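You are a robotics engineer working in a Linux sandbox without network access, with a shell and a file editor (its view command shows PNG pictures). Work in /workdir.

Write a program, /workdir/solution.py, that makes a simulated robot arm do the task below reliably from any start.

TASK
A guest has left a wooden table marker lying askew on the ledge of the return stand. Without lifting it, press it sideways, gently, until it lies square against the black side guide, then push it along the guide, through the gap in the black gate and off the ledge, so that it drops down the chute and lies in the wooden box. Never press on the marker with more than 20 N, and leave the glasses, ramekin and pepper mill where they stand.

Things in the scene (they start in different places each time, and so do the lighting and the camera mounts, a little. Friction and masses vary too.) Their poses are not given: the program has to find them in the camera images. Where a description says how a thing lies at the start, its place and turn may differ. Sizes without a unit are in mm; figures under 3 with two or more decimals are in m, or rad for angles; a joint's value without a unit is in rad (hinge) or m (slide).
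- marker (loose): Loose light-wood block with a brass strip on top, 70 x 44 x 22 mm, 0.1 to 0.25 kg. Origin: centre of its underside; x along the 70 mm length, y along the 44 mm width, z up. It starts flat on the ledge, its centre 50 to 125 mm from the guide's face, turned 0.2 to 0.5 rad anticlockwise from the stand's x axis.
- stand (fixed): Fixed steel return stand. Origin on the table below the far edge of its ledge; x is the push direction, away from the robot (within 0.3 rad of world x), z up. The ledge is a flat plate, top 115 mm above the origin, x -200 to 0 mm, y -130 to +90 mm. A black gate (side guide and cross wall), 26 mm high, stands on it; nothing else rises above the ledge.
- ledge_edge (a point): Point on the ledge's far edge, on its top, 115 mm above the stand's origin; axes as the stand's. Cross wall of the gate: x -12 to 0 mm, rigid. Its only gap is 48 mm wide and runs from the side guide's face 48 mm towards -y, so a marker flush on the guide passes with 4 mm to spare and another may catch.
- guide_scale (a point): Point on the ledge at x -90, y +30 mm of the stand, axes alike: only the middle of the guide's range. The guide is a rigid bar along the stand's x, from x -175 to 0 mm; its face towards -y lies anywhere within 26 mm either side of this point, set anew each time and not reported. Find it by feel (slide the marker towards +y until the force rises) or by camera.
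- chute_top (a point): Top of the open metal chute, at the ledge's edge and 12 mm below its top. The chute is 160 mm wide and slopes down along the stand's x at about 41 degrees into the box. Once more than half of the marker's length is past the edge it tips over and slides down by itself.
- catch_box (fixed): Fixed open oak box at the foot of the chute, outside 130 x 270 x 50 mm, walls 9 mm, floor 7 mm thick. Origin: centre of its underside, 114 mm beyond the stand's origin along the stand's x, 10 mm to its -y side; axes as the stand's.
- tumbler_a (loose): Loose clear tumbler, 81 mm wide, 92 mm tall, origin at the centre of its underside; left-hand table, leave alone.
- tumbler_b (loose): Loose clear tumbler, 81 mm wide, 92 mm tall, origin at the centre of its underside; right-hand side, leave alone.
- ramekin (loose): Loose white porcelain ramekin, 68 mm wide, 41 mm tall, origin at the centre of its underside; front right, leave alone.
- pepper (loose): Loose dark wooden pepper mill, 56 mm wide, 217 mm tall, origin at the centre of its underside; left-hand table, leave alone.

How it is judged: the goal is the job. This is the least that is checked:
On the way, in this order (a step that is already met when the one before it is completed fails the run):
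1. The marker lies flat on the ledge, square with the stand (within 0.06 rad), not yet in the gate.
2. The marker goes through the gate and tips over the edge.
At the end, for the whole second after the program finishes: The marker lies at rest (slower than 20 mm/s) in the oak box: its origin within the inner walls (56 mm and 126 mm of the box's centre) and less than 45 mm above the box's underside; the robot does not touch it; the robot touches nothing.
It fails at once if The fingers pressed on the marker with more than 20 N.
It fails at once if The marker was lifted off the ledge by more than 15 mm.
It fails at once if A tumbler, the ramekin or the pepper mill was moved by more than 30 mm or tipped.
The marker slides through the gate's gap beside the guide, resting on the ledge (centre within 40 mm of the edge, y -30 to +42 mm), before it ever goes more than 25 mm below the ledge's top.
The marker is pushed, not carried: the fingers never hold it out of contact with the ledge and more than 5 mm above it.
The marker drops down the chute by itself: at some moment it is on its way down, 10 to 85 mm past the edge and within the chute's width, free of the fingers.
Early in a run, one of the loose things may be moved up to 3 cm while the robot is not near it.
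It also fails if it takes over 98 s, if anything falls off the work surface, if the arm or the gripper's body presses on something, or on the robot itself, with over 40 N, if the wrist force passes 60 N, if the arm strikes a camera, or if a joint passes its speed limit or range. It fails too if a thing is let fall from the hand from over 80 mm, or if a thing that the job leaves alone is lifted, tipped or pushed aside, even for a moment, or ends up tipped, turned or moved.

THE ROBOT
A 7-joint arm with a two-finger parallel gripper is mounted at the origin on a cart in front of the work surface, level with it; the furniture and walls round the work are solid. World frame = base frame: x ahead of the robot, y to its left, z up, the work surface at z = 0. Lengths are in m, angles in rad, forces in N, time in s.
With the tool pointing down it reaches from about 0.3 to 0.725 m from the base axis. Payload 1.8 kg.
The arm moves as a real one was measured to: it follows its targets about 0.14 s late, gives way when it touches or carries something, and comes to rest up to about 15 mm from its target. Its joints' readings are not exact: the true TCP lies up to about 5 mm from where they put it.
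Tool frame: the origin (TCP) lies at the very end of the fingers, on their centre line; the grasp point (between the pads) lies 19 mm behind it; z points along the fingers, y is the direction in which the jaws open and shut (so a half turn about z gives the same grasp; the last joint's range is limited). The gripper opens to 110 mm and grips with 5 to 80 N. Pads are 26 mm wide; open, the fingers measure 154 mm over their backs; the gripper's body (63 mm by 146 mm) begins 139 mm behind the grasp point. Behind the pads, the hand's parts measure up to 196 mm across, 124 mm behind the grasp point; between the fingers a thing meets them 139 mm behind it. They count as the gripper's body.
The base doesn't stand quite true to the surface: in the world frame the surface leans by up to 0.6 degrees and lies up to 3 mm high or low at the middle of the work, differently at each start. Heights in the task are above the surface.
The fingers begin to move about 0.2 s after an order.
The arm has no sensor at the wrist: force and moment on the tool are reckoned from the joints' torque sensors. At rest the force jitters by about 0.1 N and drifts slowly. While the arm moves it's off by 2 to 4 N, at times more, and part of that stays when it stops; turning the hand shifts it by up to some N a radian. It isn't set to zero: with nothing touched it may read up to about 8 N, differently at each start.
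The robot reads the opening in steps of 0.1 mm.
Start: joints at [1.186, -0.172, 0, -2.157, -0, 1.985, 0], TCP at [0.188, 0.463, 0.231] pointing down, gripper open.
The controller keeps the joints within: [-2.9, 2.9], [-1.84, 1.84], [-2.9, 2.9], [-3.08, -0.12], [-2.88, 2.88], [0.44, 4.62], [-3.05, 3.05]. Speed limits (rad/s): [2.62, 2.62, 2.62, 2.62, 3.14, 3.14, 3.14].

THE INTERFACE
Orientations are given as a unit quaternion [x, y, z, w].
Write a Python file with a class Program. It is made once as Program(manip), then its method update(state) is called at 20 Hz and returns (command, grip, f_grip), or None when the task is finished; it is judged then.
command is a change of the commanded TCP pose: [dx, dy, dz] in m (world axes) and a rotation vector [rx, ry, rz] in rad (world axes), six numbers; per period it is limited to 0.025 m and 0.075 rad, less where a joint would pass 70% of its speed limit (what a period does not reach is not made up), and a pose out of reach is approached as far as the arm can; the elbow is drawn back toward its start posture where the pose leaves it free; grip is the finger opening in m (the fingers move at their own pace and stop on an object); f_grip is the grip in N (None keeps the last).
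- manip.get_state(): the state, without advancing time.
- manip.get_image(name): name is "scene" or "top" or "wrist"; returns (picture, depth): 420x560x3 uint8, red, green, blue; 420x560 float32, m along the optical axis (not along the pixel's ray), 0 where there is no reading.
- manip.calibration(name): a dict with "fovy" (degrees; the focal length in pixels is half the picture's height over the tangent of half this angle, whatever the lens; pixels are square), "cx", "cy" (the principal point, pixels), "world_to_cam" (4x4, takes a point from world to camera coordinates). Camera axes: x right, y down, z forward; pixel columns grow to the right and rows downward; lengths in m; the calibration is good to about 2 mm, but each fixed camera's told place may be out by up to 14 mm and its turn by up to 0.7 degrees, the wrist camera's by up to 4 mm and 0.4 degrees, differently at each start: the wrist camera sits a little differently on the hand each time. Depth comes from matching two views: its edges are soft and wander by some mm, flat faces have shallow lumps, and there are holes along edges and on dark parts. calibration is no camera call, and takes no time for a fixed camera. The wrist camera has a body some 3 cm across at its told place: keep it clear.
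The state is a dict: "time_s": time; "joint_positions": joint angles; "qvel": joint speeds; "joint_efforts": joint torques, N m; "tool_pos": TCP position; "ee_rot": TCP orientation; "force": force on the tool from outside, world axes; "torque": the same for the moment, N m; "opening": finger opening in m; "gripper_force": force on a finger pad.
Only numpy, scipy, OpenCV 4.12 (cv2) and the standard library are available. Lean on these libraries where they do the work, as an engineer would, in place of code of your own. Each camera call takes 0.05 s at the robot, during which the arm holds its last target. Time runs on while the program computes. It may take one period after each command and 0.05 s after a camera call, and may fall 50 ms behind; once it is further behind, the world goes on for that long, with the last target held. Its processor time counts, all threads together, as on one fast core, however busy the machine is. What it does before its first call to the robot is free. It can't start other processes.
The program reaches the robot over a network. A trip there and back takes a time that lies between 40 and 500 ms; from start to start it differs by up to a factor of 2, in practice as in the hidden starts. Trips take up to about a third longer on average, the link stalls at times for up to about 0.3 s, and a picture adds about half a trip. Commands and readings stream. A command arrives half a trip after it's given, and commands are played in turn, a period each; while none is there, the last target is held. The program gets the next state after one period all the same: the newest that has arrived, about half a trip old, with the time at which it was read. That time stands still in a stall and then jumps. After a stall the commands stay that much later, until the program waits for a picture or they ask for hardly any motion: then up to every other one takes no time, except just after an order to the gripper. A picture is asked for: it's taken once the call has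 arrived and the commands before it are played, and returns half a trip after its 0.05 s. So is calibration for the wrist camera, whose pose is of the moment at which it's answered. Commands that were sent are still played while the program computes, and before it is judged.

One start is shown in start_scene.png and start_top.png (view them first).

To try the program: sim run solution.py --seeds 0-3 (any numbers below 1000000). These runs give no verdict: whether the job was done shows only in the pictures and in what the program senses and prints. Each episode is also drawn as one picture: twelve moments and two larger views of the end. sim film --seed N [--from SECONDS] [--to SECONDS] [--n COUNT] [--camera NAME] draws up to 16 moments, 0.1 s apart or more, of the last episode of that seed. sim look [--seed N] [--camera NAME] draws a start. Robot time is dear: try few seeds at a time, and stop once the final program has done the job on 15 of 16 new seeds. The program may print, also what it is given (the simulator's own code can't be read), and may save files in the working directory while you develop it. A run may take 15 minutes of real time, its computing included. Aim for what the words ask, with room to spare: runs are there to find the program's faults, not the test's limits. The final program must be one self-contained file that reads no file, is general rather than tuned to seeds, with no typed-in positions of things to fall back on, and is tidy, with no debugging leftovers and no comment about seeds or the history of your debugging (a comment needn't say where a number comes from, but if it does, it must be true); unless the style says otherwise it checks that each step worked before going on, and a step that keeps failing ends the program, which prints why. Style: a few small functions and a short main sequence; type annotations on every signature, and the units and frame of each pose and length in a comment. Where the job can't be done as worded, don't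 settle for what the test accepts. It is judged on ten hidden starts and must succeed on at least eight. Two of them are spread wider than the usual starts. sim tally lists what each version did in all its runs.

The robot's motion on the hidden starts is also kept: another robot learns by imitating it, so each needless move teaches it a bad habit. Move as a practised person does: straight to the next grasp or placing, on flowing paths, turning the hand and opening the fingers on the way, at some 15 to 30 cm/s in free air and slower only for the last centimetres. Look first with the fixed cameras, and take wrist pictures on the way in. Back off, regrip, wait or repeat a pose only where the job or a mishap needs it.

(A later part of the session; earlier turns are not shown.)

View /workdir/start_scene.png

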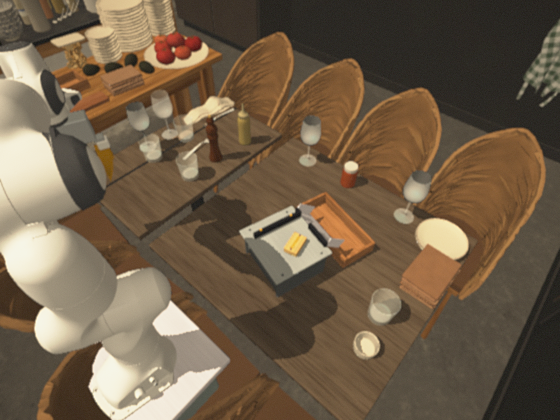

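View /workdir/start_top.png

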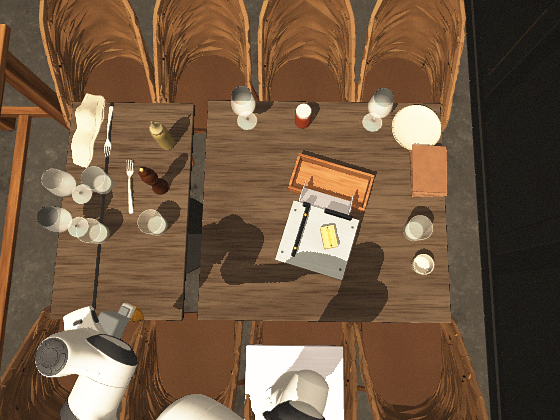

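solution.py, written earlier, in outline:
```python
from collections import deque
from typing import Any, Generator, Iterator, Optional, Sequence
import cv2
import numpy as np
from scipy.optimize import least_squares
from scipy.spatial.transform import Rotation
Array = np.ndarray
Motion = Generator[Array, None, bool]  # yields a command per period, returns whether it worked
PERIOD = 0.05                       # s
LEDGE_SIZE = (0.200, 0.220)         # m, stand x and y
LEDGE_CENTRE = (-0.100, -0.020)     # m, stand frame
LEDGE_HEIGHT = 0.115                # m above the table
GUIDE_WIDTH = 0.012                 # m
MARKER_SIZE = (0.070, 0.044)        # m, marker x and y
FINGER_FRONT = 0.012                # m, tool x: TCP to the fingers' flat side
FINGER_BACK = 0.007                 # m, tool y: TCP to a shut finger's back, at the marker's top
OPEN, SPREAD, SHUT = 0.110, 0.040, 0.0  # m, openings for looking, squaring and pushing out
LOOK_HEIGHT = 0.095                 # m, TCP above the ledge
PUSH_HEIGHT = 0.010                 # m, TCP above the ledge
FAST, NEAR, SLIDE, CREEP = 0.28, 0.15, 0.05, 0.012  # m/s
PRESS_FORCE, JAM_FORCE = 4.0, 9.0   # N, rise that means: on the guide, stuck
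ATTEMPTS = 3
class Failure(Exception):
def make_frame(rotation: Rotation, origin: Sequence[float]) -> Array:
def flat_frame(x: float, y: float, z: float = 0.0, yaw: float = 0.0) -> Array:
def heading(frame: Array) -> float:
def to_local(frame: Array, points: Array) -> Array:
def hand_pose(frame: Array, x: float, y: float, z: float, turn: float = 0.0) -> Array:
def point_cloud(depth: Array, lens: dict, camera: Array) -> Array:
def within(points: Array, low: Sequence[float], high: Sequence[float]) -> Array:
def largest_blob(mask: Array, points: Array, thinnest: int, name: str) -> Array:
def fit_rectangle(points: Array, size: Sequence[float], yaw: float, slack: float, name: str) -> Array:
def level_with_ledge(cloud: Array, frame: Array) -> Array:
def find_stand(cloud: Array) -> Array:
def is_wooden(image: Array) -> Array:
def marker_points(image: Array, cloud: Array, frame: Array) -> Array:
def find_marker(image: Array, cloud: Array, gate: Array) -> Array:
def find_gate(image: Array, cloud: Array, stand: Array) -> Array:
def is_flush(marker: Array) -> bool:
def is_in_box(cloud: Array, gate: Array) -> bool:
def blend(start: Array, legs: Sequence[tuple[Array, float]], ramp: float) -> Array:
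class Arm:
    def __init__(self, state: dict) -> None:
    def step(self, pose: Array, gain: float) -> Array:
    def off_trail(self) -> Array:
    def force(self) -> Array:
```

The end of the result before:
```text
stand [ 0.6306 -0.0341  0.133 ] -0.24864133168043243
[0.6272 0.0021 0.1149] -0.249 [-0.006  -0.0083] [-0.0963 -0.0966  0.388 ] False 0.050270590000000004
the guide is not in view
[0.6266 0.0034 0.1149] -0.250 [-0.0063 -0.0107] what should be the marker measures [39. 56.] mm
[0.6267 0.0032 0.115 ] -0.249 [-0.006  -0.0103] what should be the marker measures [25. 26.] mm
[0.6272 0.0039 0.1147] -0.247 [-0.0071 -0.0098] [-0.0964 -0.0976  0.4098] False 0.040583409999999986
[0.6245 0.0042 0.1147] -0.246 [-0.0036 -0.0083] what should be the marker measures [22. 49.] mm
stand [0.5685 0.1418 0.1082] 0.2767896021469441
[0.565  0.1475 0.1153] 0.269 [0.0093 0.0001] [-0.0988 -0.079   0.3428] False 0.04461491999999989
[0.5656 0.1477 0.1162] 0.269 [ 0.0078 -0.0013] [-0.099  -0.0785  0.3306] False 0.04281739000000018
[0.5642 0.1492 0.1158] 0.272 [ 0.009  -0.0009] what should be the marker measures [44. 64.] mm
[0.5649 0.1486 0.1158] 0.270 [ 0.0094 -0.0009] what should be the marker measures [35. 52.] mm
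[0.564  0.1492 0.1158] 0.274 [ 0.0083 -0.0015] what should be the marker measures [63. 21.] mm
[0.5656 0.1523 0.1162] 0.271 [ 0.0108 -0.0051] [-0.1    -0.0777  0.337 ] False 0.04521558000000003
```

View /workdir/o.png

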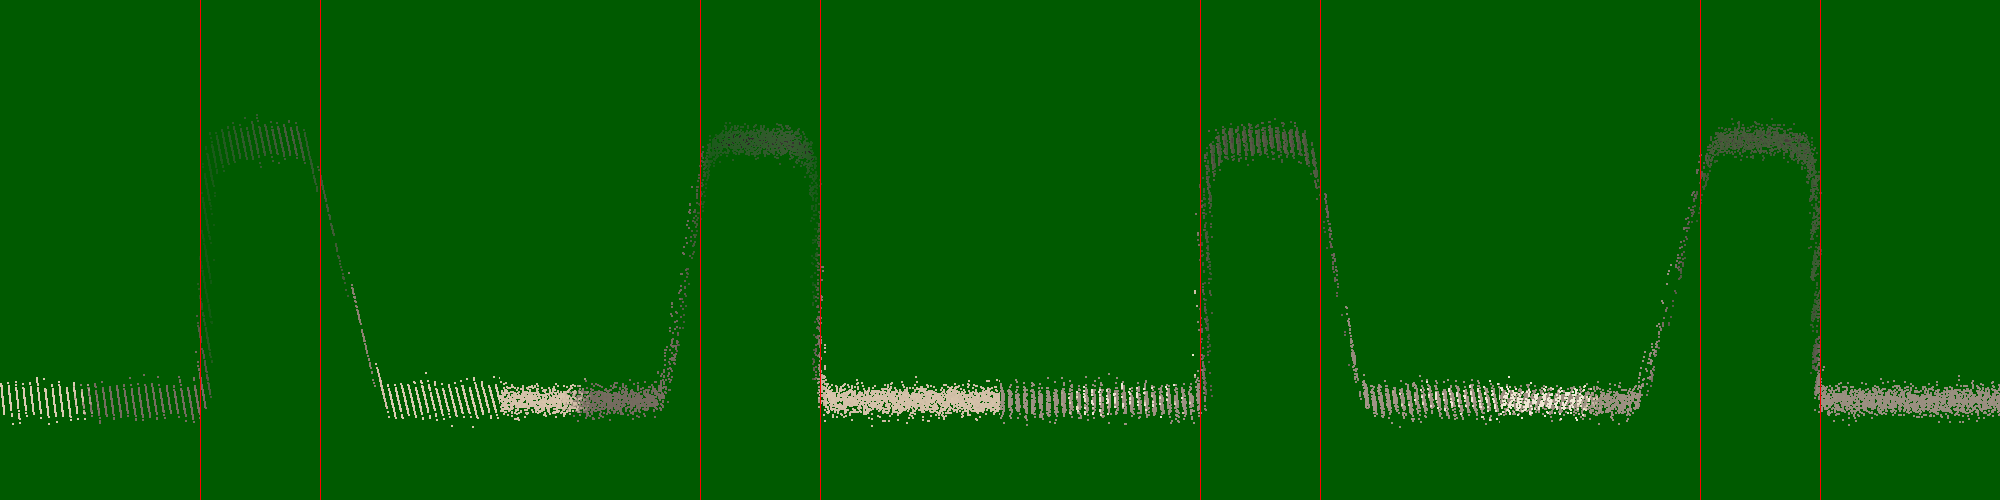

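```bash
cd /workdir; cat > a.py <<'E'
import pickle,glob,sys
from solution import *
np.set_printoptions(precision=1,suppress=True,linewidth=170)
d=pickle.load(open(sys.argv[1] if '/' in sys.argv[1] else sorted(glob.glob('data/r*'))[int(sys.argv[1])],'rb'));g=d['gates'][0]
f0=d['log'][0][0]['force']
for st,p,tr,k in d['log'][50::int(sys.argv[2])]:
    print('%5.2f'%st['time_s'],k,'ref',to_local(g,p[:3])*1e3,'act',to_local(g,st['tool_pos'])*1e3,'trim',tr@g[:3,:3]*1e3,'yaw %.3f %.3f'%(p[3]-heading(g)-np.pi/2,heading(tool_frame(st))-heading(g)-np.pi/2),'F',(st['force']-f0)@g[:3,:3],'%.0f'%(st['opening']*1e3))
E
cat solution.py tail.py > dev.py; sim run dev.py --seeds 1-2; python a.py -1 2
```

```text
seed 1: stopped at 3.72 s: the program stopped with an error, or used up its computing time (3.72 s)
  peaks (forces smoothed over 0.04 s; joint_speed as a share of its limit): {'wrist_N': 1.63, 'joint_speed': 0.35}
  printed:
    Traceback (most recent call last):
      File "/workdir/dev.py", line 362, in update
        r=super().update(st)
      File "/workdir/dev.py", line 306, in update
        return next(self.commands), self.arm.opening, 10.0
               ~~~~^^^^^^^^^^^^^^^
      File "/workdir/dev.py", line 334, in run
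        print(marker, (yield from press_to_guide(arm, gate, marker)))
                       ^^^^^^^^^^^^^^^^^^^^^^^^^^^^^^^^^^^^^^^^^^^^
      File "/workdir/dev.py", line 271, in press_to_guide
        elif (sliding - arm.force()) @ gate[:3, 1] > PRESS_FORCE:
              ^^^^^^^
    UnboundLocalError: cannot access local variable 'sliding' where it is not associated with a value
seed 2: ran (17.84 s, 0.05 s of it while the program computed)
  peaks (forces smoothed over 0.04 s; joint_speed as a share of its limit): {'wrist_N': 7.12, 'joint_speed': 0.26}
  printed:
    [-0.09524184 -0.09714883  0.38390486] True
    [-0.10054238 -0.0240107   0.00110103] True
    True
    True
    /workdir/data/r1799221428822232593.pkl
seed 1 drawn, picture: /workdir/pics/film_8_1.png
seed 2 drawn, picture: /workdir/pics/film_8_2.png
2 run
 3.04 1 ref [-103.   -82.8  109.5] act [-187.5   -9.4  110.4] trim [0. 0. 0.] yaw 0.236 0.164 F [-0.6 -0.1 -0. ] 110
 3.12 1 ref [-96.  -89.6 109.4] act [-170.4  -27.3  110.4] trim [0. 0. 0.] yaw 0.242 0.181 F [-0.3  0.4 -0.4] 110
 3.24 1 ref [-93.3 -92.3 109.4] act [-148.   -50.3  109.9] trim [0. 0. 0.] yaw 0.244 0.201 F [0.4 0.3 0.2] 110
 3.35 1 ref [-92.7 -92.8 109.4] act [-129.5  -68.7  109.5] trim [0. 0. 0.] yaw 0.245 0.216 F [1.3 0.  0.3] 110
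 3.44 1 ref [-92.7 -92.8 109.4] act [-116.7  -81.1  109. ] trim [0. 0. 0.] yaw 0.245 0.225 F [ 0.7 -0.5 -0.2] 110
 3.53 1 ref [-92.7 -92.8 109.4] act [-107.4  -89.4  108.2] trim [0. 0. 0.] yaw 0.245 0.231 F [ 0.9 -0.9  0.4] 110
 3.64 2 ref [-92.7 -93.  109.2] act [-100.7  -94.5  107.1] trim [0.4 0.4 0.2] yaw 0.245 0.235 F [ 0.8 -0.3  1.1] 110
 4.16 2 ref [-92.1 -94.8 107. ] act [-97.5 -93.6 107.1] trim [0.8 0.8 0.5] yaw 0.250 0.239 F [ 0.3 -0.4  1.1] 110
 4.26 2 ref [ -90.2 -100.5  100. ] act [-97.5 -93.9 107.2] trim [1.2 1.2 0.9] yaw 0.265 0.239 F [ 0.4 -0.3  1.1] 110
 4.37 2 ref [ -87.5 -109.1   89.5] act [-97.5 -93.9 107.2] trim [1.7 1.6 1.2] yaw 0.288 0.239 F [ 0.6 -0.3  1.1] 110
 4.44 2 ref [ -84.5 -118.4   78.1] act [-97.6 -93.7 107.2] trim [2.4 1.8 1.5] yaw 0.312 0.240 F [0.7 0.2 1.4] 110
 4.55 2 ref [ -81.5 -127.7   66.7] act [-97.6 -94.6 106.4] trim [3.2 1.8 1.6] yaw 0.337 0.247 F [0.4 0.8 2.3] 93
 4.67 2 ref [ -78.7 -136.4   55.5] act [-95.1 -98.4 103.1] trim [3.8 1.9 1.7] yaw 0.360 0.262 F [-0.   1.5  2.2] 50
 4.75 2 ref [ -76.8 -142.3   45.2] act [ -91.4 -103.9   98.1] trim [4.2 2.1 1.7] yaw 0.377 0.278 F [0.3 1.7 1.6] 42
 4.85 2 ref [ -76.2 -144.1   36.4] act [ -86.3 -113.    88.8] trim [4.2 2.3 1.5] yaw 0.383 0.300 F [0.8 1.2 1.2] 40
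 4.94 2 ref [ -76.5 -143.6   28.3] act [ -82.1 -122.4   77.9] trim [4.  2.6 1.2] yaw 0.384 0.321 F [0.5 0.4 1.2] 40
 5.07 2 ref [ -76.8 -142.7   20.5] act [ -77.6 -134.7   62.2] trim [3.6 2.9 0.8] yaw 0.384 0.348 F [0.2 0.4 0.2] 40
 5.13 2 ref [ -77.5 -141.2   14. ] act [ -75.7 -139.9   54.4] trim [3.3 3.2 0.6] yaw 0.384 0.359 F [ 0.4 -0.1  0.3] 40
 5.27 2 ref [ -78.7 -138.1   10.7] act [ -73.8 -145.3   40.8] trim [2.9 3.4 0.5] yaw 0.384 0.371 F [ 0.3 -0.6  0.7] 40
 5.36 2 ref [ -80.4 -133.8   10. ] act [ -73.5 -145.    33. ] trim [2.5 3.6 0.5] yaw 0.383 0.374 F [-0.5 -0.3  1.5] 40
 5.42 2 ref [ -82.2 -129.1   10. ] act [ -73.7 -143.6   27.7] trim [2.1 3.7 0.5] yaw 0.372 0.376 F [-0.4  0.4  1.5] 40
 5.56 2 ref [ -83.8 -124.4   10. ] act [ -74.9 -140.    18.2] trim [1.7 3.4 0.5] yaw 0.343 0.380 F [-0.5  0.1  1.2] 40
 5.65 2 ref [ -85.2 -119.6   10. ] act [ -76.3 -137.4   13.3] trim [1.4 3.  0.3] yaw 0.302 0.385 F [ 0.1 -0.   0.6] 40
 5.76 2 ref [ -86.7 -114.8   10. ] act [ -78.2 -133.6   10.3] trim [1.1 2.9 0.2] yaw 0.259 0.392 F [ 0.2 -0.7  1. ] 40
 5.85 2 ref [ -88.1 -110.    10. ] act [ -79.2 -129.9    9.1] trim [0.8 2.8 0.3] yaw 0.216 0.390 F [ 0.2 -1.   1.1] 40
 5.97 2 ref [ -89.5 -105.2   10. ] act [ -80.1 -124.6    8.3] trim [0.4 2.6 0.5] yaw 0.172 0.366 F [-0.  -1.2  1.3] 40
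 6.06 2 ref [ -91.  -100.4   10. ] act [ -80.8 -120.6    7.7] trim [-0.2  2.4  0.9] yaw 0.129 0.334 F [ 0.3 -0.9  0.5] 40
 6.14 2 ref [-92.4 -95.7  10. ] act [ -81.5 -116.7    7. ] trim [-0.8  2.3  1.3] yaw 0.086 0.301 F [ 0.5 -1.   0.6] 40
 6.26 2 ref [-93.8 -90.9  10. ] act [ -82.7 -111.1    6.1] trim [-1.5  2.   1.8] yaw 0.045 0.252 F [ 1.6 -1.4  0.3] 40
 6.35 2 ref [-94.8 -86.   10. ] act [ -83.8 -106.5    5.3] trim [-2.2  1.8  2.5] yaw 0.014 0.213 F [ 1.6 -2.1 -0.1] 40
 6.47 2 ref [-95.2 -81.1  10. ] act [ -85.6 -100.5    4.9] trim [-2.9  1.6  3.3] yaw 0.002 0.162 F [ 0.1 -1.8 -0.3] 40
 6.56 2 ref [-95.2 -76.1  10. ] act [-87.2 -95.9   5. ] trim [-3.6  1.4  4. ] yaw 0.000 0.122 F [ 0.3 -2.1 -0.5] 40
 6.66 2 ref [-95.2 -71.1  10. ] act [-89.3 -90.8   5.2] trim [-4.3  1.2  4.7] yaw 0.000 0.081 F [ 0.2 -1.5 -0.5] 40
 6.76 2 ref [-95.2 -66.2  10. ] act [-91.2 -85.7   5.7] trim [-4.9  1.1  5.4] yaw 0.000 0.050 F [ 1.3 -1.3 -1.1] 40
 6.86 2 ref [-95.2 -62.3  10. ] act [-92.6 -80.7   6.4] trim [-5.3  1.1  6. ] yaw 0.000 0.031 F [ 0.9 -1.2 -0.5] 40
 6.96 2 ref [-95.2 -60.   10. ] act [-93.4 -75.8   7.3] trim [-5.6  1.1  6.4] yaw 0.000 0.023 F [ 0.4 -1.  -0.4] 40
 7.05 2 ref [-95.2 -58.6  10. ] act [-93.8 -71.3   8.1] trim [-5.8  1.1  6.7] yaw 0.000 0.020 F [ 0.4 -1.6 -0.1] 40
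 7.15 2 ref [-95.2 -57.4  10. ] act [-94.4 -66.6   8.6] trim [-6.   1.1  7. ] yaw 0.000 0.019 F [ 0.3 -1.2  0. ] 40
 7.26 2 ref [-95.2 -56.2  10. ] act [-95.  -61.9   9. ] trim [-6.   1.1  7. ] yaw 0.000 0.019 F [-0.7 -1.3 -0. ] 40
 7.37 2 ref [-95.2 -55.   10. ] act [-95.5 -58.4   9.3] trim [-6.   1.1  7. ] yaw 0.000 0.019 F [-0.7 -0.7 -0.2] 40
 7.42 2 ref [-95.2 -53.8  10. ] act [-95.7 -57.3   9.4] trim [-6.   1.1  7. ] yaw 0.000 0.019 F [-0.5 -0.8 -0.1] 40
 7.56 2 ref [-95.2 -52.6  10. ] act [-95.9 -56.4   9.5] trim [-6.   1.1  7. ] yaw 0.000 0.018 F [-1.1 -1.4 -0.2] 40
 7.65 2 ref [-95.2 -51.4  10. ] act [-95.9 -56.3   9.6] trim [-6.   1.1  7. ] yaw 0.000 0.017 F [-1.  -2.4 -0.6] 40
 7.76 2 ref [-95.2 -50.2  10. ] act [-95.9 -56.2   9.6] trim [-6.   1.1  7. ] yaw 0.000 0.016 F [-1.  -2.8 -0.5] 40
 7.83 2 ref [-95.2 -49.   10. ] act [-95.9 -56.2   9.6] trim [-6.   1.1  7. ] yaw 0.000 0.016 F [-1.3 -3.  -0.4] 40
 7.93 2 ref [-95.2 -47.8  10. ] act [-96.  -56.1   9.6] trim [-6.   1.1  7. ] yaw 0.000 0.015 F [-1.3 -3.9 -0. ] 40
 8.07 2 ref [-95.2 -46.6  10. ] act [-96.1 -56.    9.5] trim [-6.   1.1  7. ] yaw 0.000 0.013 F [-1.3 -4.3  0.5] 40
 8.12 2 ref [-95.2 -45.4  10. ] act [-96.1 -55.9   9.5] trim [-6.   1.1  7. ] yaw 0.000 0.013 F [-1.2 -4.6  0.8] 40
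 8.23 2 ref [-95.2 -44.2  10. ] act [-96.3 -55.8   9.5] trim [-6.   1.1  7. ] yaw 0.000 0.011 F [-1.3 -5.3  0.8] 40
 8.36 2 ref [-95.2 -43.   10. ] act [-96.4 -55.7   9.5] trim [-6.   1.1  7. ] yaw 0.000 0.010 F [-1.3 -6.   0.8] 40
 8.45 2 ref [-95.2 -43.   10. ] act [-96.5 -55.6   9.5] trim [-6.   1.1  7. ] yaw 0.000 0.009 F [-0.9 -6.5  0.8] 40
 8.97 3 ref [-95.5 -43.5  10.1] act [-96.7 -55.4   9.5] trim [0.2 0.8 0.1] yaw -0.000 0.006 F [-0.6 -7.7  0.9] 40
 9.07 3 ref [-97.  -46.3  10.4] act [-96.7 -55.4   9.5] trim [0.4 1.8 0.1] yaw -0.001 0.006 F [-0.6 -7.8  0.9] 40
 9.17 3 ref [-100.   -51.9   11.2] act [-96.7 -55.4   9.5] trim [0.1 2.6 0.4] yaw -0.001 0.006 F [-0.7 -7.7  1. ] 40
 9.27 3 ref [-103.7  -58.8   12.1] act [-96.7 -55.4   9.5] trim [-0.5  3.   0.6] yaw -0.003 0.006 F [-0.6 -7.8  1.1] 40
 9.36 3 ref [-108.1  -65.2   13. ] act [-96.7 -55.5   9.6] trim [-1.1  3.3  0.9] yaw -0.004 0.006 F [-0.4 -7.5  0.5] 40
 9.45 3 ref [-115.2  -69.4   13.6] act [-96.1 -55.6  10. ] trim [-1.8  3.7  1.1] yaw -0.004 0.005 F [ 0.4 -5.6 -0.6] 17
 9.57 3 ref [-125.6  -70.7   14. ] act [-96.7 -55.8  10.7] trim [-2.4  4.1  1.2] yaw -0.005 0.005 F [ 0.1 -2.6 -0.6] 1
 9.62 3 ref [-137.5  -70.7   14.2] act [-97.7 -55.9  11. ] trim [-3.   4.4  1.3] yaw -0.005 0.005 F [ 0.5 -1.3 -0.3] 1
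 9.77 3 ref [-149.4  -70.6   14.4] act [-103.6  -57.4   12.7] trim [-3.2  4.5  1.3] yaw -0.005 0.004 F [0.9 0.4 0.1] 0
 9.86 3 ref [-159.4  -69.2   14.5] act [-109.   -59.6   13.9] trim [-2.8  4.2  1.1] yaw -0.005 0.001 F [ 0.5  0.3 -0.5] 0
 9.95 3 ref [-164.8  -64.8   14.2] act [-114.1  -61.4   15.1] trim [-2.2  3.6  0.9] yaw -0.005 -0.001 F [ 1.  -0.  -0.9] 0
10.07 3 ref [-166.1  -57.7   13.5] act [-123.4  -62.4   15.7] trim [-1.9  2.4  0.6] yaw -0.005 -0.001 F [ 1.7 -0.4 -0.6] 0
10.16 3 ref [-166.1  -49.8   12.7] act [-133.6  -62.    15.7] trim [-1.9  1.1  0.3] yaw -0.005 0.003 F [ 1.7 -0.4 -0.9] 0
10.24 3 ref [-166.   -41.9   12. ] act [-143.9  -61.2   15.8] trim [-2.  -0.3  0.1] yaw -0.005 0.008 F [ 1.4 -1.1 -0.9] 0
10.36 3 ref [-166.   -34.9   11.3] act [-157.5  -59.6   16.5] trim [-2.6 -1.1 -0.2] yaw -0.005 0.011 F [ 1.1 -0.7 -0.8] 0
10.47 3 ref [-166.   -30.8   10.9] act [-166.5  -56.9   17.2] trim [-2.8 -1.1 -0.7] yaw -0.005 0.012 F [ 0.4 -1.3 -0.8] 0
10.55 3 ref [-166.   -29.6   10.8] act [-170.3  -53.7   17.6] trim [-2.3 -1.2 -1.4] yaw -0.005 0.012 F [ 0.2 -1.6 -0.4] 0
10.67 3 ref [-165.9  -29.6   10.8] act [-172.   -48.1   17.4] trim [-1.5 -1.3 -2.1] yaw -0.004 0.013 F [ 0.7 -0.8 -0.2] 0
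10.77 3 ref [-164.9  -29.6   10.7] act [-172.5  -43.1   17.4] trim [-0.5 -1.3 -2.8] yaw -0.003 0.013 F [ 1.1 -1.1 -0.3] 0
10.87 3 ref [-161.9  -29.6   10.4] act [-173.1  -38.5   17.5] trim [ 0.5 -1.4 -3.7] yaw 0.001 0.013 F [ 0.6 -1.3 -0.6] 0
10.96 3 ref [-157.3  -29.6   10. ] act [-173.5  -35.4   17.5] trim [ 1.6 -1.5 -4.6] yaw 0.007 0.013 F [ 1.1 -1.6 -0.7] 0
11.06 3 ref [-152.3  -29.6    9.5] act [-173.6  -33.8   17.4] trim [ 2.8 -1.6 -5.5] yaw 0.014 0.013 F [ 1.  -1.8 -0.6] 0
11.15 3 ref [-147.5  -29.7    9.1] act [-173.3  -33.6   17.4] trim [ 3.9 -1.6 -6.5] yaw 0.020 0.013 F [ 0.9 -1.7 -0.6] 0
11.27 3 ref [-143.4  -29.6    8.8] act [-172.3  -33.4   17.1] trim [ 4.9 -1.1 -7.4] yaw 0.024 0.013 F [ 0.6 -1.7  0.1] 0
11.37 3 ref [-140.   -29.6    8.8] act [-170.8  -32.9   15.9] trim [ 5.7 -0.6 -8.2] yaw 0.025 0.014 F [ 0.1 -1.6  0.5] 0
11.47 3 ref [-137.   -29.5    8.7] act [-168.7  -32.4   13.7] trim [ 6.2 -0.1 -8.8] yaw 0.025 0.013 F [-0.6 -1.6  0.5] 0
11.57 3 ref [-134.   -29.4    8.7] act [-165.   -31.9   11.8] trim [ 6.5  0.2 -9. ] yaw 0.025 0.012 F [-1.  -1.2 -0.1] 0
11.65 3 ref [-131.   -29.4    8.7] act [-160.7  -31.4   10.5] trim [ 6.6  0.5 -9.1] yaw 0.025 0.013 F [-0.6 -0.9 -0.1] 0
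11.76 3 ref [-128.   -29.3    8.7] act [-154.8  -30.7    9. ] trim [ 6.6  0.7 -9. ] yaw 0.025 0.015 F [ 0.3 -0.6  0.4] 0
11.86 3 ref [-125.   -29.2    8.7] act [-149.9  -30.1    7.7] trim [ 6.6  0.8 -8.8] yaw 0.025 0.016 F [ 0.1 -0.3  0.3] 0
11.95 3 ref [-122.   -29.1    8.7] act [-146.2  -29.5    6.7] trim [ 6.7  0.8 -8.5] yaw 0.025 0.016 F [-1.1 -1.   2.1] 0
12.06 3 ref [-119.   -29.1    8.7] act [-142.3  -29.     6.3] trim [ 6.8  0.7 -8.1] yaw 0.025 0.016 F [-0.4 -1.2  1. ] 0
12.18 3 ref [-116.   -29.     8.7] act [-138.6  -28.5    6.2] trim [ 6.9  0.5 -7.7] yaw 0.025 0.016 F [-0.7 -0.7  0.3] 0
12.27 3 ref [-113.   -28.9    8.7] act [-135.8  -28.1    6.2] trim [ 6.9  0.3 -7.3] yaw 0.025 0.016 F [-0.6 -0.9  0.2] 0
12.37 3 ref [-110.   -28.8    8.7] act [-132.6  -27.6    6.2] trim [ 7.   0.1 -7. ] yaw 0.025 0.016 F [-0.4 -0.6  0.4] 0
12.46 3 ref [-107.   -28.8    8.7] act [-129.5  -27.2    6.3] trim [ 7.  -0.2 -6.6] yaw 0.025 0.017 F [-0.5 -0.9  0.2] 0
12.55 3 ref [-104.   -28.7    8.7] act [-126.3  -26.9    6.4] trim [ 7.  -0.6 -6.2] yaw 0.025 0.017 F [-0.5 -0.9 -0.1] 0
12.66 3 ref [-101.   -28.6    8.7] act [-122.5  -26.5    6.5] trim [ 7.  -0.9 -5.9] yaw 0.025 0.017 F [-0.7 -1.2  0.1] 0
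12.75 3 ref [-98.  -28.5   8.7] act [-119.4  -26.3    6.7] trim [ 7.  -1.4 -5.6] yaw 0.025 0.017 F [-0.8 -0.8 -0. ] 0
12.87 3 ref [-95.  -28.5   8.7] act [-115.8  -26.2    7. ] trim [ 7.  -1.8 -5.3] yaw 0.025 0.018 F [-1.4 -1.   0.4] 0
12.97 3 ref [-92.  -28.4   8.7] act [-112.4  -26.2    7.4] trim [ 7.1 -2.2 -5.1] yaw 0.025 0.018 F [-1.4 -0.7 -0. ] 0
13.06 3 ref [-89.  -28.3   8.7] act [-109.9  -26.4    7.7] trim [ 7.1 -2.6 -4.9] yaw 0.025 0.018 F [-0.9 -0.5 -0.4] 0
13.16 3 ref [-86.  -28.3   8.7] act [-106.9  -26.8    8.1] trim [ 7.1 -2.9 -4.8] yaw 0.025 0.018 F [-1.3 -0.9 -0. ] 0
13.27 3 ref [-83.  -28.2   8.7] act [-103.6  -27.2    8.4] trim [ 7.1 -3.1 -4.8] yaw 0.025 0.018 F [-1.6 -0.6  0.1] 0
13.35 3 ref [-80.  -28.1   8.7] act [-101.   -27.5    8.6] trim [ 7.1 -3.3 -4.8] yaw 0.025 0.018 F [-1.2 -0.7 -0.1] 0
13.47 3 ref [-76.7 -28.    8.7] act [-97.5 -27.9   8.9] trim [ 7.1 -3.4 -4.8] yaw 0.025 0.018 F [-1.7 -0.9 -0.1] 0
13.57 3 ref [-72.8 -28.    8.7] act [-94.5 -28.2   9.1] trim [ 7.1 -3.5 -4.8] yaw 0.025 0.018 F [-1.9 -0.6  0. ] 0
13.67 3 ref [-68.  -27.9   8.7] act [-91.5 -28.5   9.2] trim [ 7.1 -3.4 -4.9] yaw 0.025 0.018 F [-0.8 -0.1 -0.2] 0
13.78 3 ref [-63.1 -27.8   8.7] act [-88.2 -28.8   9.2] trim [ 7.1 -3.4 -5. ] yaw 0.025 0.018 F [-0.7  0.  -0.6] 0
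13.88 3 ref [-58.1 -27.7   8.7] act [-85.2 -28.9   9.3] trim [ 7.1 -3.3 -5.1] yaw 0.025 0.018 F [-0.5 -0.1 -0.6] 0
13.97 3 ref [-53.1 -27.7   8.7] act [-82.3 -29.    9.3] trim [ 7.1 -3.2 -5.1] yaw 0.025 0.018 F [-0.7  0.1 -0.8] 0
14.07 3 ref [-48.1 -27.6   8.7] act [-78.6 -29.1   9.3] trim [ 7.1 -3.  -5.2] yaw 0.025 0.018 F [-0.9 -0.  -1. ] 0
14.16 3 ref [-43.1 -27.5   8.7] act [-74.8 -29.1   9.4] trim [ 7.1 -2.9 -5.3] yaw 0.025 0.018 F [-0.2  0.1 -0.5] 0
14.28 3 ref [-38.1 -27.4   8.6] act [-69.2 -29.1   9.5] trim [ 7.1 -2.7 -5.5] yaw 0.025 0.018 F [-0.7 -0.  -1.1] 0
14.33 3 ref [-33.1 -27.4   8.6] act [-66.3 -29.1   9.4] trim [ 7.1 -2.5 -5.6] yaw 0.025 0.018 F [-0.9  0.7 -0.3] 0
14.46 3 ref [-28.3 -27.3   8.6] act [-59.9 -29.    9.3] trim [ 7.1 -2.3 -5.7] yaw 0.025 0.018 F [-0.8  0.3 -0.2] 0
14.57 3 ref [-24.9 -27.3   8.6] act [-54.4 -28.9   9.3] trim [ 7.1 -2.1 -5.8] yaw 0.025 0.018 F [-1.   0.5  0.3] 0
14.68 3 ref [-23.6 -27.2   8.6] act [-49.  -28.7   9.3] trim [ 7.1 -2.  -5.9] yaw 0.025 0.018 F [-0.8  0.4  0.1] 0
14.77 3 ref [-23.4 -27.2   8.6] act [-44.4 -28.6   9.2] trim [ 7.1 -1.8 -6. ] yaw 0.025 0.018 F [-1.   0.6 -0.4] 0
14.86 3 ref [-23.4 -27.2   8.6] act [-39.9 -28.4   9.3] trim [ 7.1 -1.8 -6. ] yaw 0.025 0.018 F [-1.5 -0.   0.3] 0
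14.97 3 ref [-23.4 -27.2   8.6] act [-34.6 -28.2   9.5] trim [ 7.1 -1.8 -6. ] yaw 0.025 0.018 F [-1.1  0.5  0.9] 0
15.07 3 ref [-23.6 -27.3   9.7] act [-30.3 -28.    9.5] trim [ 7.  -1.7 -6.1] yaw 0.025 0.018 F [-1.1  1.   0.1] 0
15.17 3 ref [-24.3 -27.7  15.5] act [-27.2 -27.8   8.7] trim [ 7.  -1.6 -6.1] yaw 0.022 0.018 F [-1.5  0.3  0. ] 0
15.27 3 ref [-25.9 -28.5  27.4] act [-26.  -27.7   7.6] trim [ 7.  -1.6 -6. ] yaw 0.016 0.018 F [-1.1  0.1  0.1] 0
15.35 3 ref [-27.8 -29.5  42. ] act [-25.7 -27.6   7. ] trim [ 7.2 -1.5 -5.8] yaw 0.009 0.018 F [-1.1  0.4  0.1] 0
15.47 3 ref [-29.7 -30.4  55.9] act [-25.7 -27.7   7.1] trim [ 7.6 -1.4 -5.5] yaw 0.002 0.018 F [-1.   0.4  0.4] 0
15.56 3 ref [-30.9 -31.   65.1] act [-25.8 -27.7   8.4] trim [ 7.9 -1.4 -5.4] yaw -0.003 0.018 F [-1.3  0.5 -0.2] 0
15.66 3 ref [-31.3 -31.2  68.4] act [-25.3 -27.9  12.5] trim [ 8.1 -1.3 -5.4] yaw -0.004 0.017 F [-0.7  0.7 -1.7] 0
15.76 3 ref [-31.4 -31.2  68.6] act [-24.6 -28.4  21.3] trim [ 8.1 -1.2 -5.4] yaw -0.005 0.016 F [-0.3  0.4 -2.2] 0
15.87 3 ref [-31.4 -31.2  68.6] act [-24.3 -29.3  35.9] trim [ 8.1 -1.2 -5.4] yaw -0.005 0.014 F [-0.1  1.1 -1. ] 0
15.97 3 ref [-31.4 -31.2  68.6] act [-24.6 -30.1  50.5] trim [ 8.1 -1.2 -5.4] yaw -0.005 0.012 F [0.2 0.2 0.6] 0
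```

View /workdir/pics/film_8_2.png

```bash
cd /workdir; cat > fit.py <<'E'
import pickle,glob
from solution import *
np.set_printoptions(precision=4,suppress=True,linewidth=170)
DH=[(0,.333,0),(0,0,-1),(0,.316,1),(.0825,0,1),(-.0825,.384,-1),(0,0,1),(.088,0,1)]
def jac(q,tcp):
    T=np.eye(4);c=[]
    for (a,d,al),t in zip(DH,q):
        T=T@make_frame(Rotation.from_euler('x',al*np.pi/2),(a,0,0))@flat_frame(0,0,d,t)
        c.append(np.r_[np.cross(T[:3,2],tcp-T[:3,3]),T[:3,2]])
    return np.array(c).T,to_local(T,tcp)
for f in sorted(glob.glob('data/q*')):
    log,_=pickle.load(open(f,'rb'));print(jac(log[100][0]['joint_positions'],log[100][0]['tool_pos'])[1])
    # at rest after each move
    for i in range(20,len(log)):
        if i==len(log)-1 or log[i+1][0]['time_s']-log[i][0]['time_s']>.45:
            st,p,y=log[i];J,_=jac(st['joint_positions'],st['tool_pos'])
            e=np.r_[p-st['tool_pos'],(Rotation.from_euler('z',y)*Rotation.from_euler('x',np.pi)*Rotation.from_quat(st['ee_rot']).inv()).as_rotvec()]
            print('e',np.linalg.pinv(J)@e*1e3,'moved',np.round(st['joint_positions']-log[i-20][0]['joint_positions'],3))
    best=[]
    for D in range(1,10):
        A=[];b=[]
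        for i in range(80,len(log)):
            st=log[i][0]
            if st['time_s']-log[i-12][0]['time_s']>.72 or st['time_s']>17:continue
            _,p,y=log[i-D];J,_=jac(st['joint_positions'],st['tool_pos'])
            e=np.r_[p-st['tool_pos'],(Rotation.from_euler('z',y)*Rotation.from_euler('x',np.pi)*Rotation.from_quat(st['ee_rot']).inv()).as_rotvec()]
            s=np.zeros(7)
            for k in range(1,i+1): s=np.clip(s+(log[k][0]['joint_positions']-log[k-1][0]['joint_positions'])/.001,-1,1)
            W=np.r_[1,1,1,.2,.2,.2]
            A.append(W[:,None]*np.c_[J*s,J@st['qvel']]);b.append(W*e)
        A=np.vstack(A);b=np.hstack(b);x=np.linalg.lstsq(A,b,rcond=None)[0];print(D,x,(A@x-b).std(),b.std())
E
python fit.py
```

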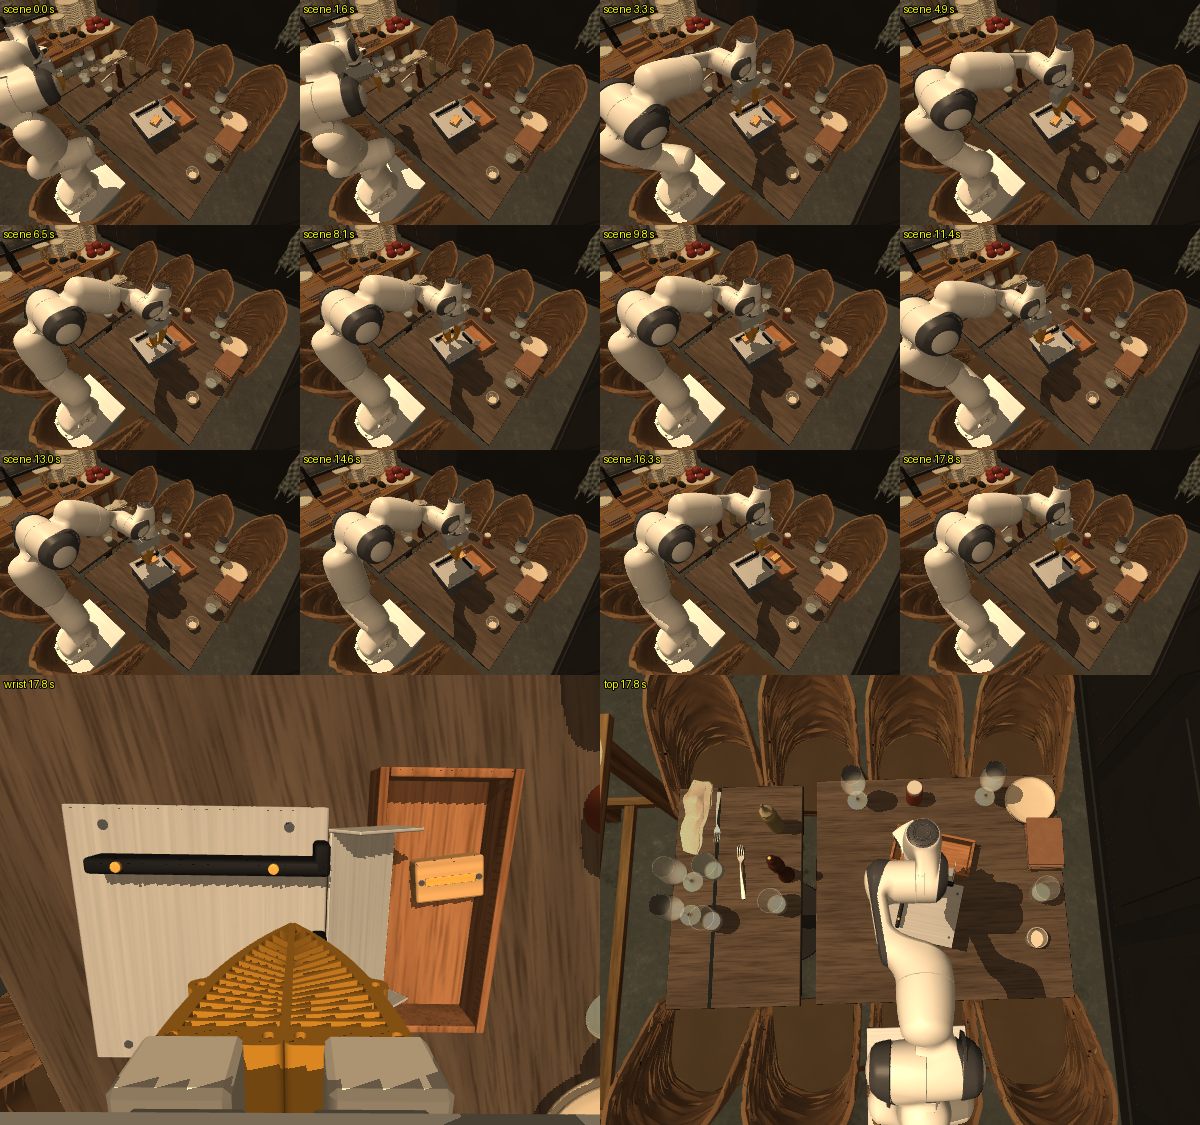

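```text
[ 0.     -0.      0.3483]
e [ -2.2856  16.4825  -6.9568  21.5177  22.6001  -7.7616 -26.0507] moved [-0.229  0.24   0.076  0.184  0.134  0.009 -0.255]
e [ -3.1711  -1.9824  -3.7187  -4.5524  20.9504  11.0986 -23.3312] moved [-0.153  0.053  0.113 -0.027  0.019  0.067 -0.048]
e [-1.0503 13.9832 -1.0671 20.1844 16.0545 -1.7814 11.0584] moved [-0.     0.006  0.03   0.006  0.     0.001  0.029]
e [ -1.4189 -29.4367  -0.9604 -25.2577   8.6044  12.2903  14.714 ] moved [-0.    -0.123  0.017 -0.141 -0.     0.014  0.017]
e [ -7.5903  12.7472   0.2835  26.7422  22.2004 -21.1082 -22.6195] moved [-0.007  0.066  0.     0.087  0.    -0.023 -0.006]
e [ -1.3378 -30.8882  -1.1815 -24.0932   5.6709  -4.185   17.0356] moved [-0.049 -0.106 -0.013 -0.089  0.    -0.017  0.619]
1 [ 0.0406 -0.0003  0.0376  0.0009  0.0134  0.0105  0.0072  0.3936] 0.0035732156352806105 0.008888084448086623
2 [ 0.0341 -0.0003  0.031   0.0009  0.0131  0.0097  0.0074  0.3601] 0.003221392025310804 0.008145751568778826
3 [ 0.0283 -0.0003  0.025   0.001   0.0129  0.009   0.0076  0.3241] 0.0028996485620415473 0.0073776775154860315
4 [ 0.0233 -0.0003  0.0199  0.0011  0.0126  0.0084  0.0078  0.2856] 0.0026198416253471507 0.006588803462419019
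5 [ 0.0192 -0.0002  0.0156  0.0012  0.0124  0.0079  0.0081  0.2445] 0.002392407728946407 0.005788141336005777
6 [ 0.0159 -0.0002  0.0123  0.0013  0.0122  0.0076  0.0084  0.2009] 0.0022226161969485397 0.004990816590882977
7 [ 0.0136 -0.0001  0.0099  0.0015  0.0121  0.0073  0.0086  0.1551] 0.0021072154794227033 0.0042229061753921784
8 [ 0.0121 -0.0001  0.0084  0.0016  0.012   0.0072  0.009   0.1073] 0.002034873512520776 0.003531121568289365
9 [ 0.0114 -0.      0.0077  0.0018  0.0118  0.0072  0.0093  0.058 ] 0.0019896901972974008 0.0029967899457162732
[0.     0.     0.3483]
e [  0.8955  17.165   -8.4572  19.9797  18.3092  -1.4415 -23.1234] moved [-0.199  0.159  0.055  0.118  0.067  0.015 -0.288]
e [ -1.1595  -2.1173  -5.0929  -4.9739  18.5946  11.0181 -22.1835] moved [-0.133  0.071  0.091 -0.012  0.03   0.071 -0.057]
e [  1.3392 -36.8854   1.1944 -31.6696  13.4861  12.2849  15.0001] moved [-0.    -0.005  0.031 -0.006  0.004  0.001  0.029]
e [ -2.2138 -31.482   -0.9275 -24.6261   5.5564  11.768   11.3638] moved [-0.004 -0.153 -0.    -0.154  0.     0.004 -0.   ]
e [ -0.5763  12.1575  -0.3963  24.8538  16.4968 -21.1351  14.4068] moved [-0.     0.072  0.002  0.086  0.001 -0.017  0.002]
e [ -1.7374 -32.8181  -1.1928 -23.786    7.9261  -5.3415  15.1419] moved [-0.059 -0.061 -0.002 -0.039  0.    -0.022  0.478]
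1 [0.0501 0.0009 0.0478 0.0006 0.0207 0.0065 0.0069 0.4055] 0.003843680566034479 0.009639676103677058
2 [0.0465 0.0009 0.0439 0.0004 0.0199 0.0055 0.0071 0.3751] 0.0034907063306989713 0.00889055698985393
3 [0.0434 0.0009 0.0405 0.0002 0.0191 0.0046 0.0073 0.3416] 0.0031733349385451135 0.00811464189194843
4 [0.0408 0.001  0.0377 0.0001 0.0185 0.004  0.0075 0.305 ] 0.002902686705703681 0.0073164632108374305
5 [0.0388 0.0011 0.0355 0.0001 0.0179 0.0035 0.0077 0.2653] 0.0026878255096315115 0.006504093304069895
6 [0.0372 0.0013 0.0339 0.0002 0.0174 0.0031 0.008  0.2226] 0.0025324451518156173 0.005690784046778471
7 [0.0361 0.0014 0.0327 0.0003 0.017  0.0029 0.0082 0.1772] 0.002432329647141303 0.00489810238832417
8 [0.0353 0.0016 0.0319 0.0005 0.0167 0.0029 0.0085 0.1296] 0.002375555879112804 0.004161942853396631
9 [0.0347 0.0017 0.0315 0.0007 0.0164 0.003  0.0087 0.0801] 0.002345996801926715 0.003542166617710513
```

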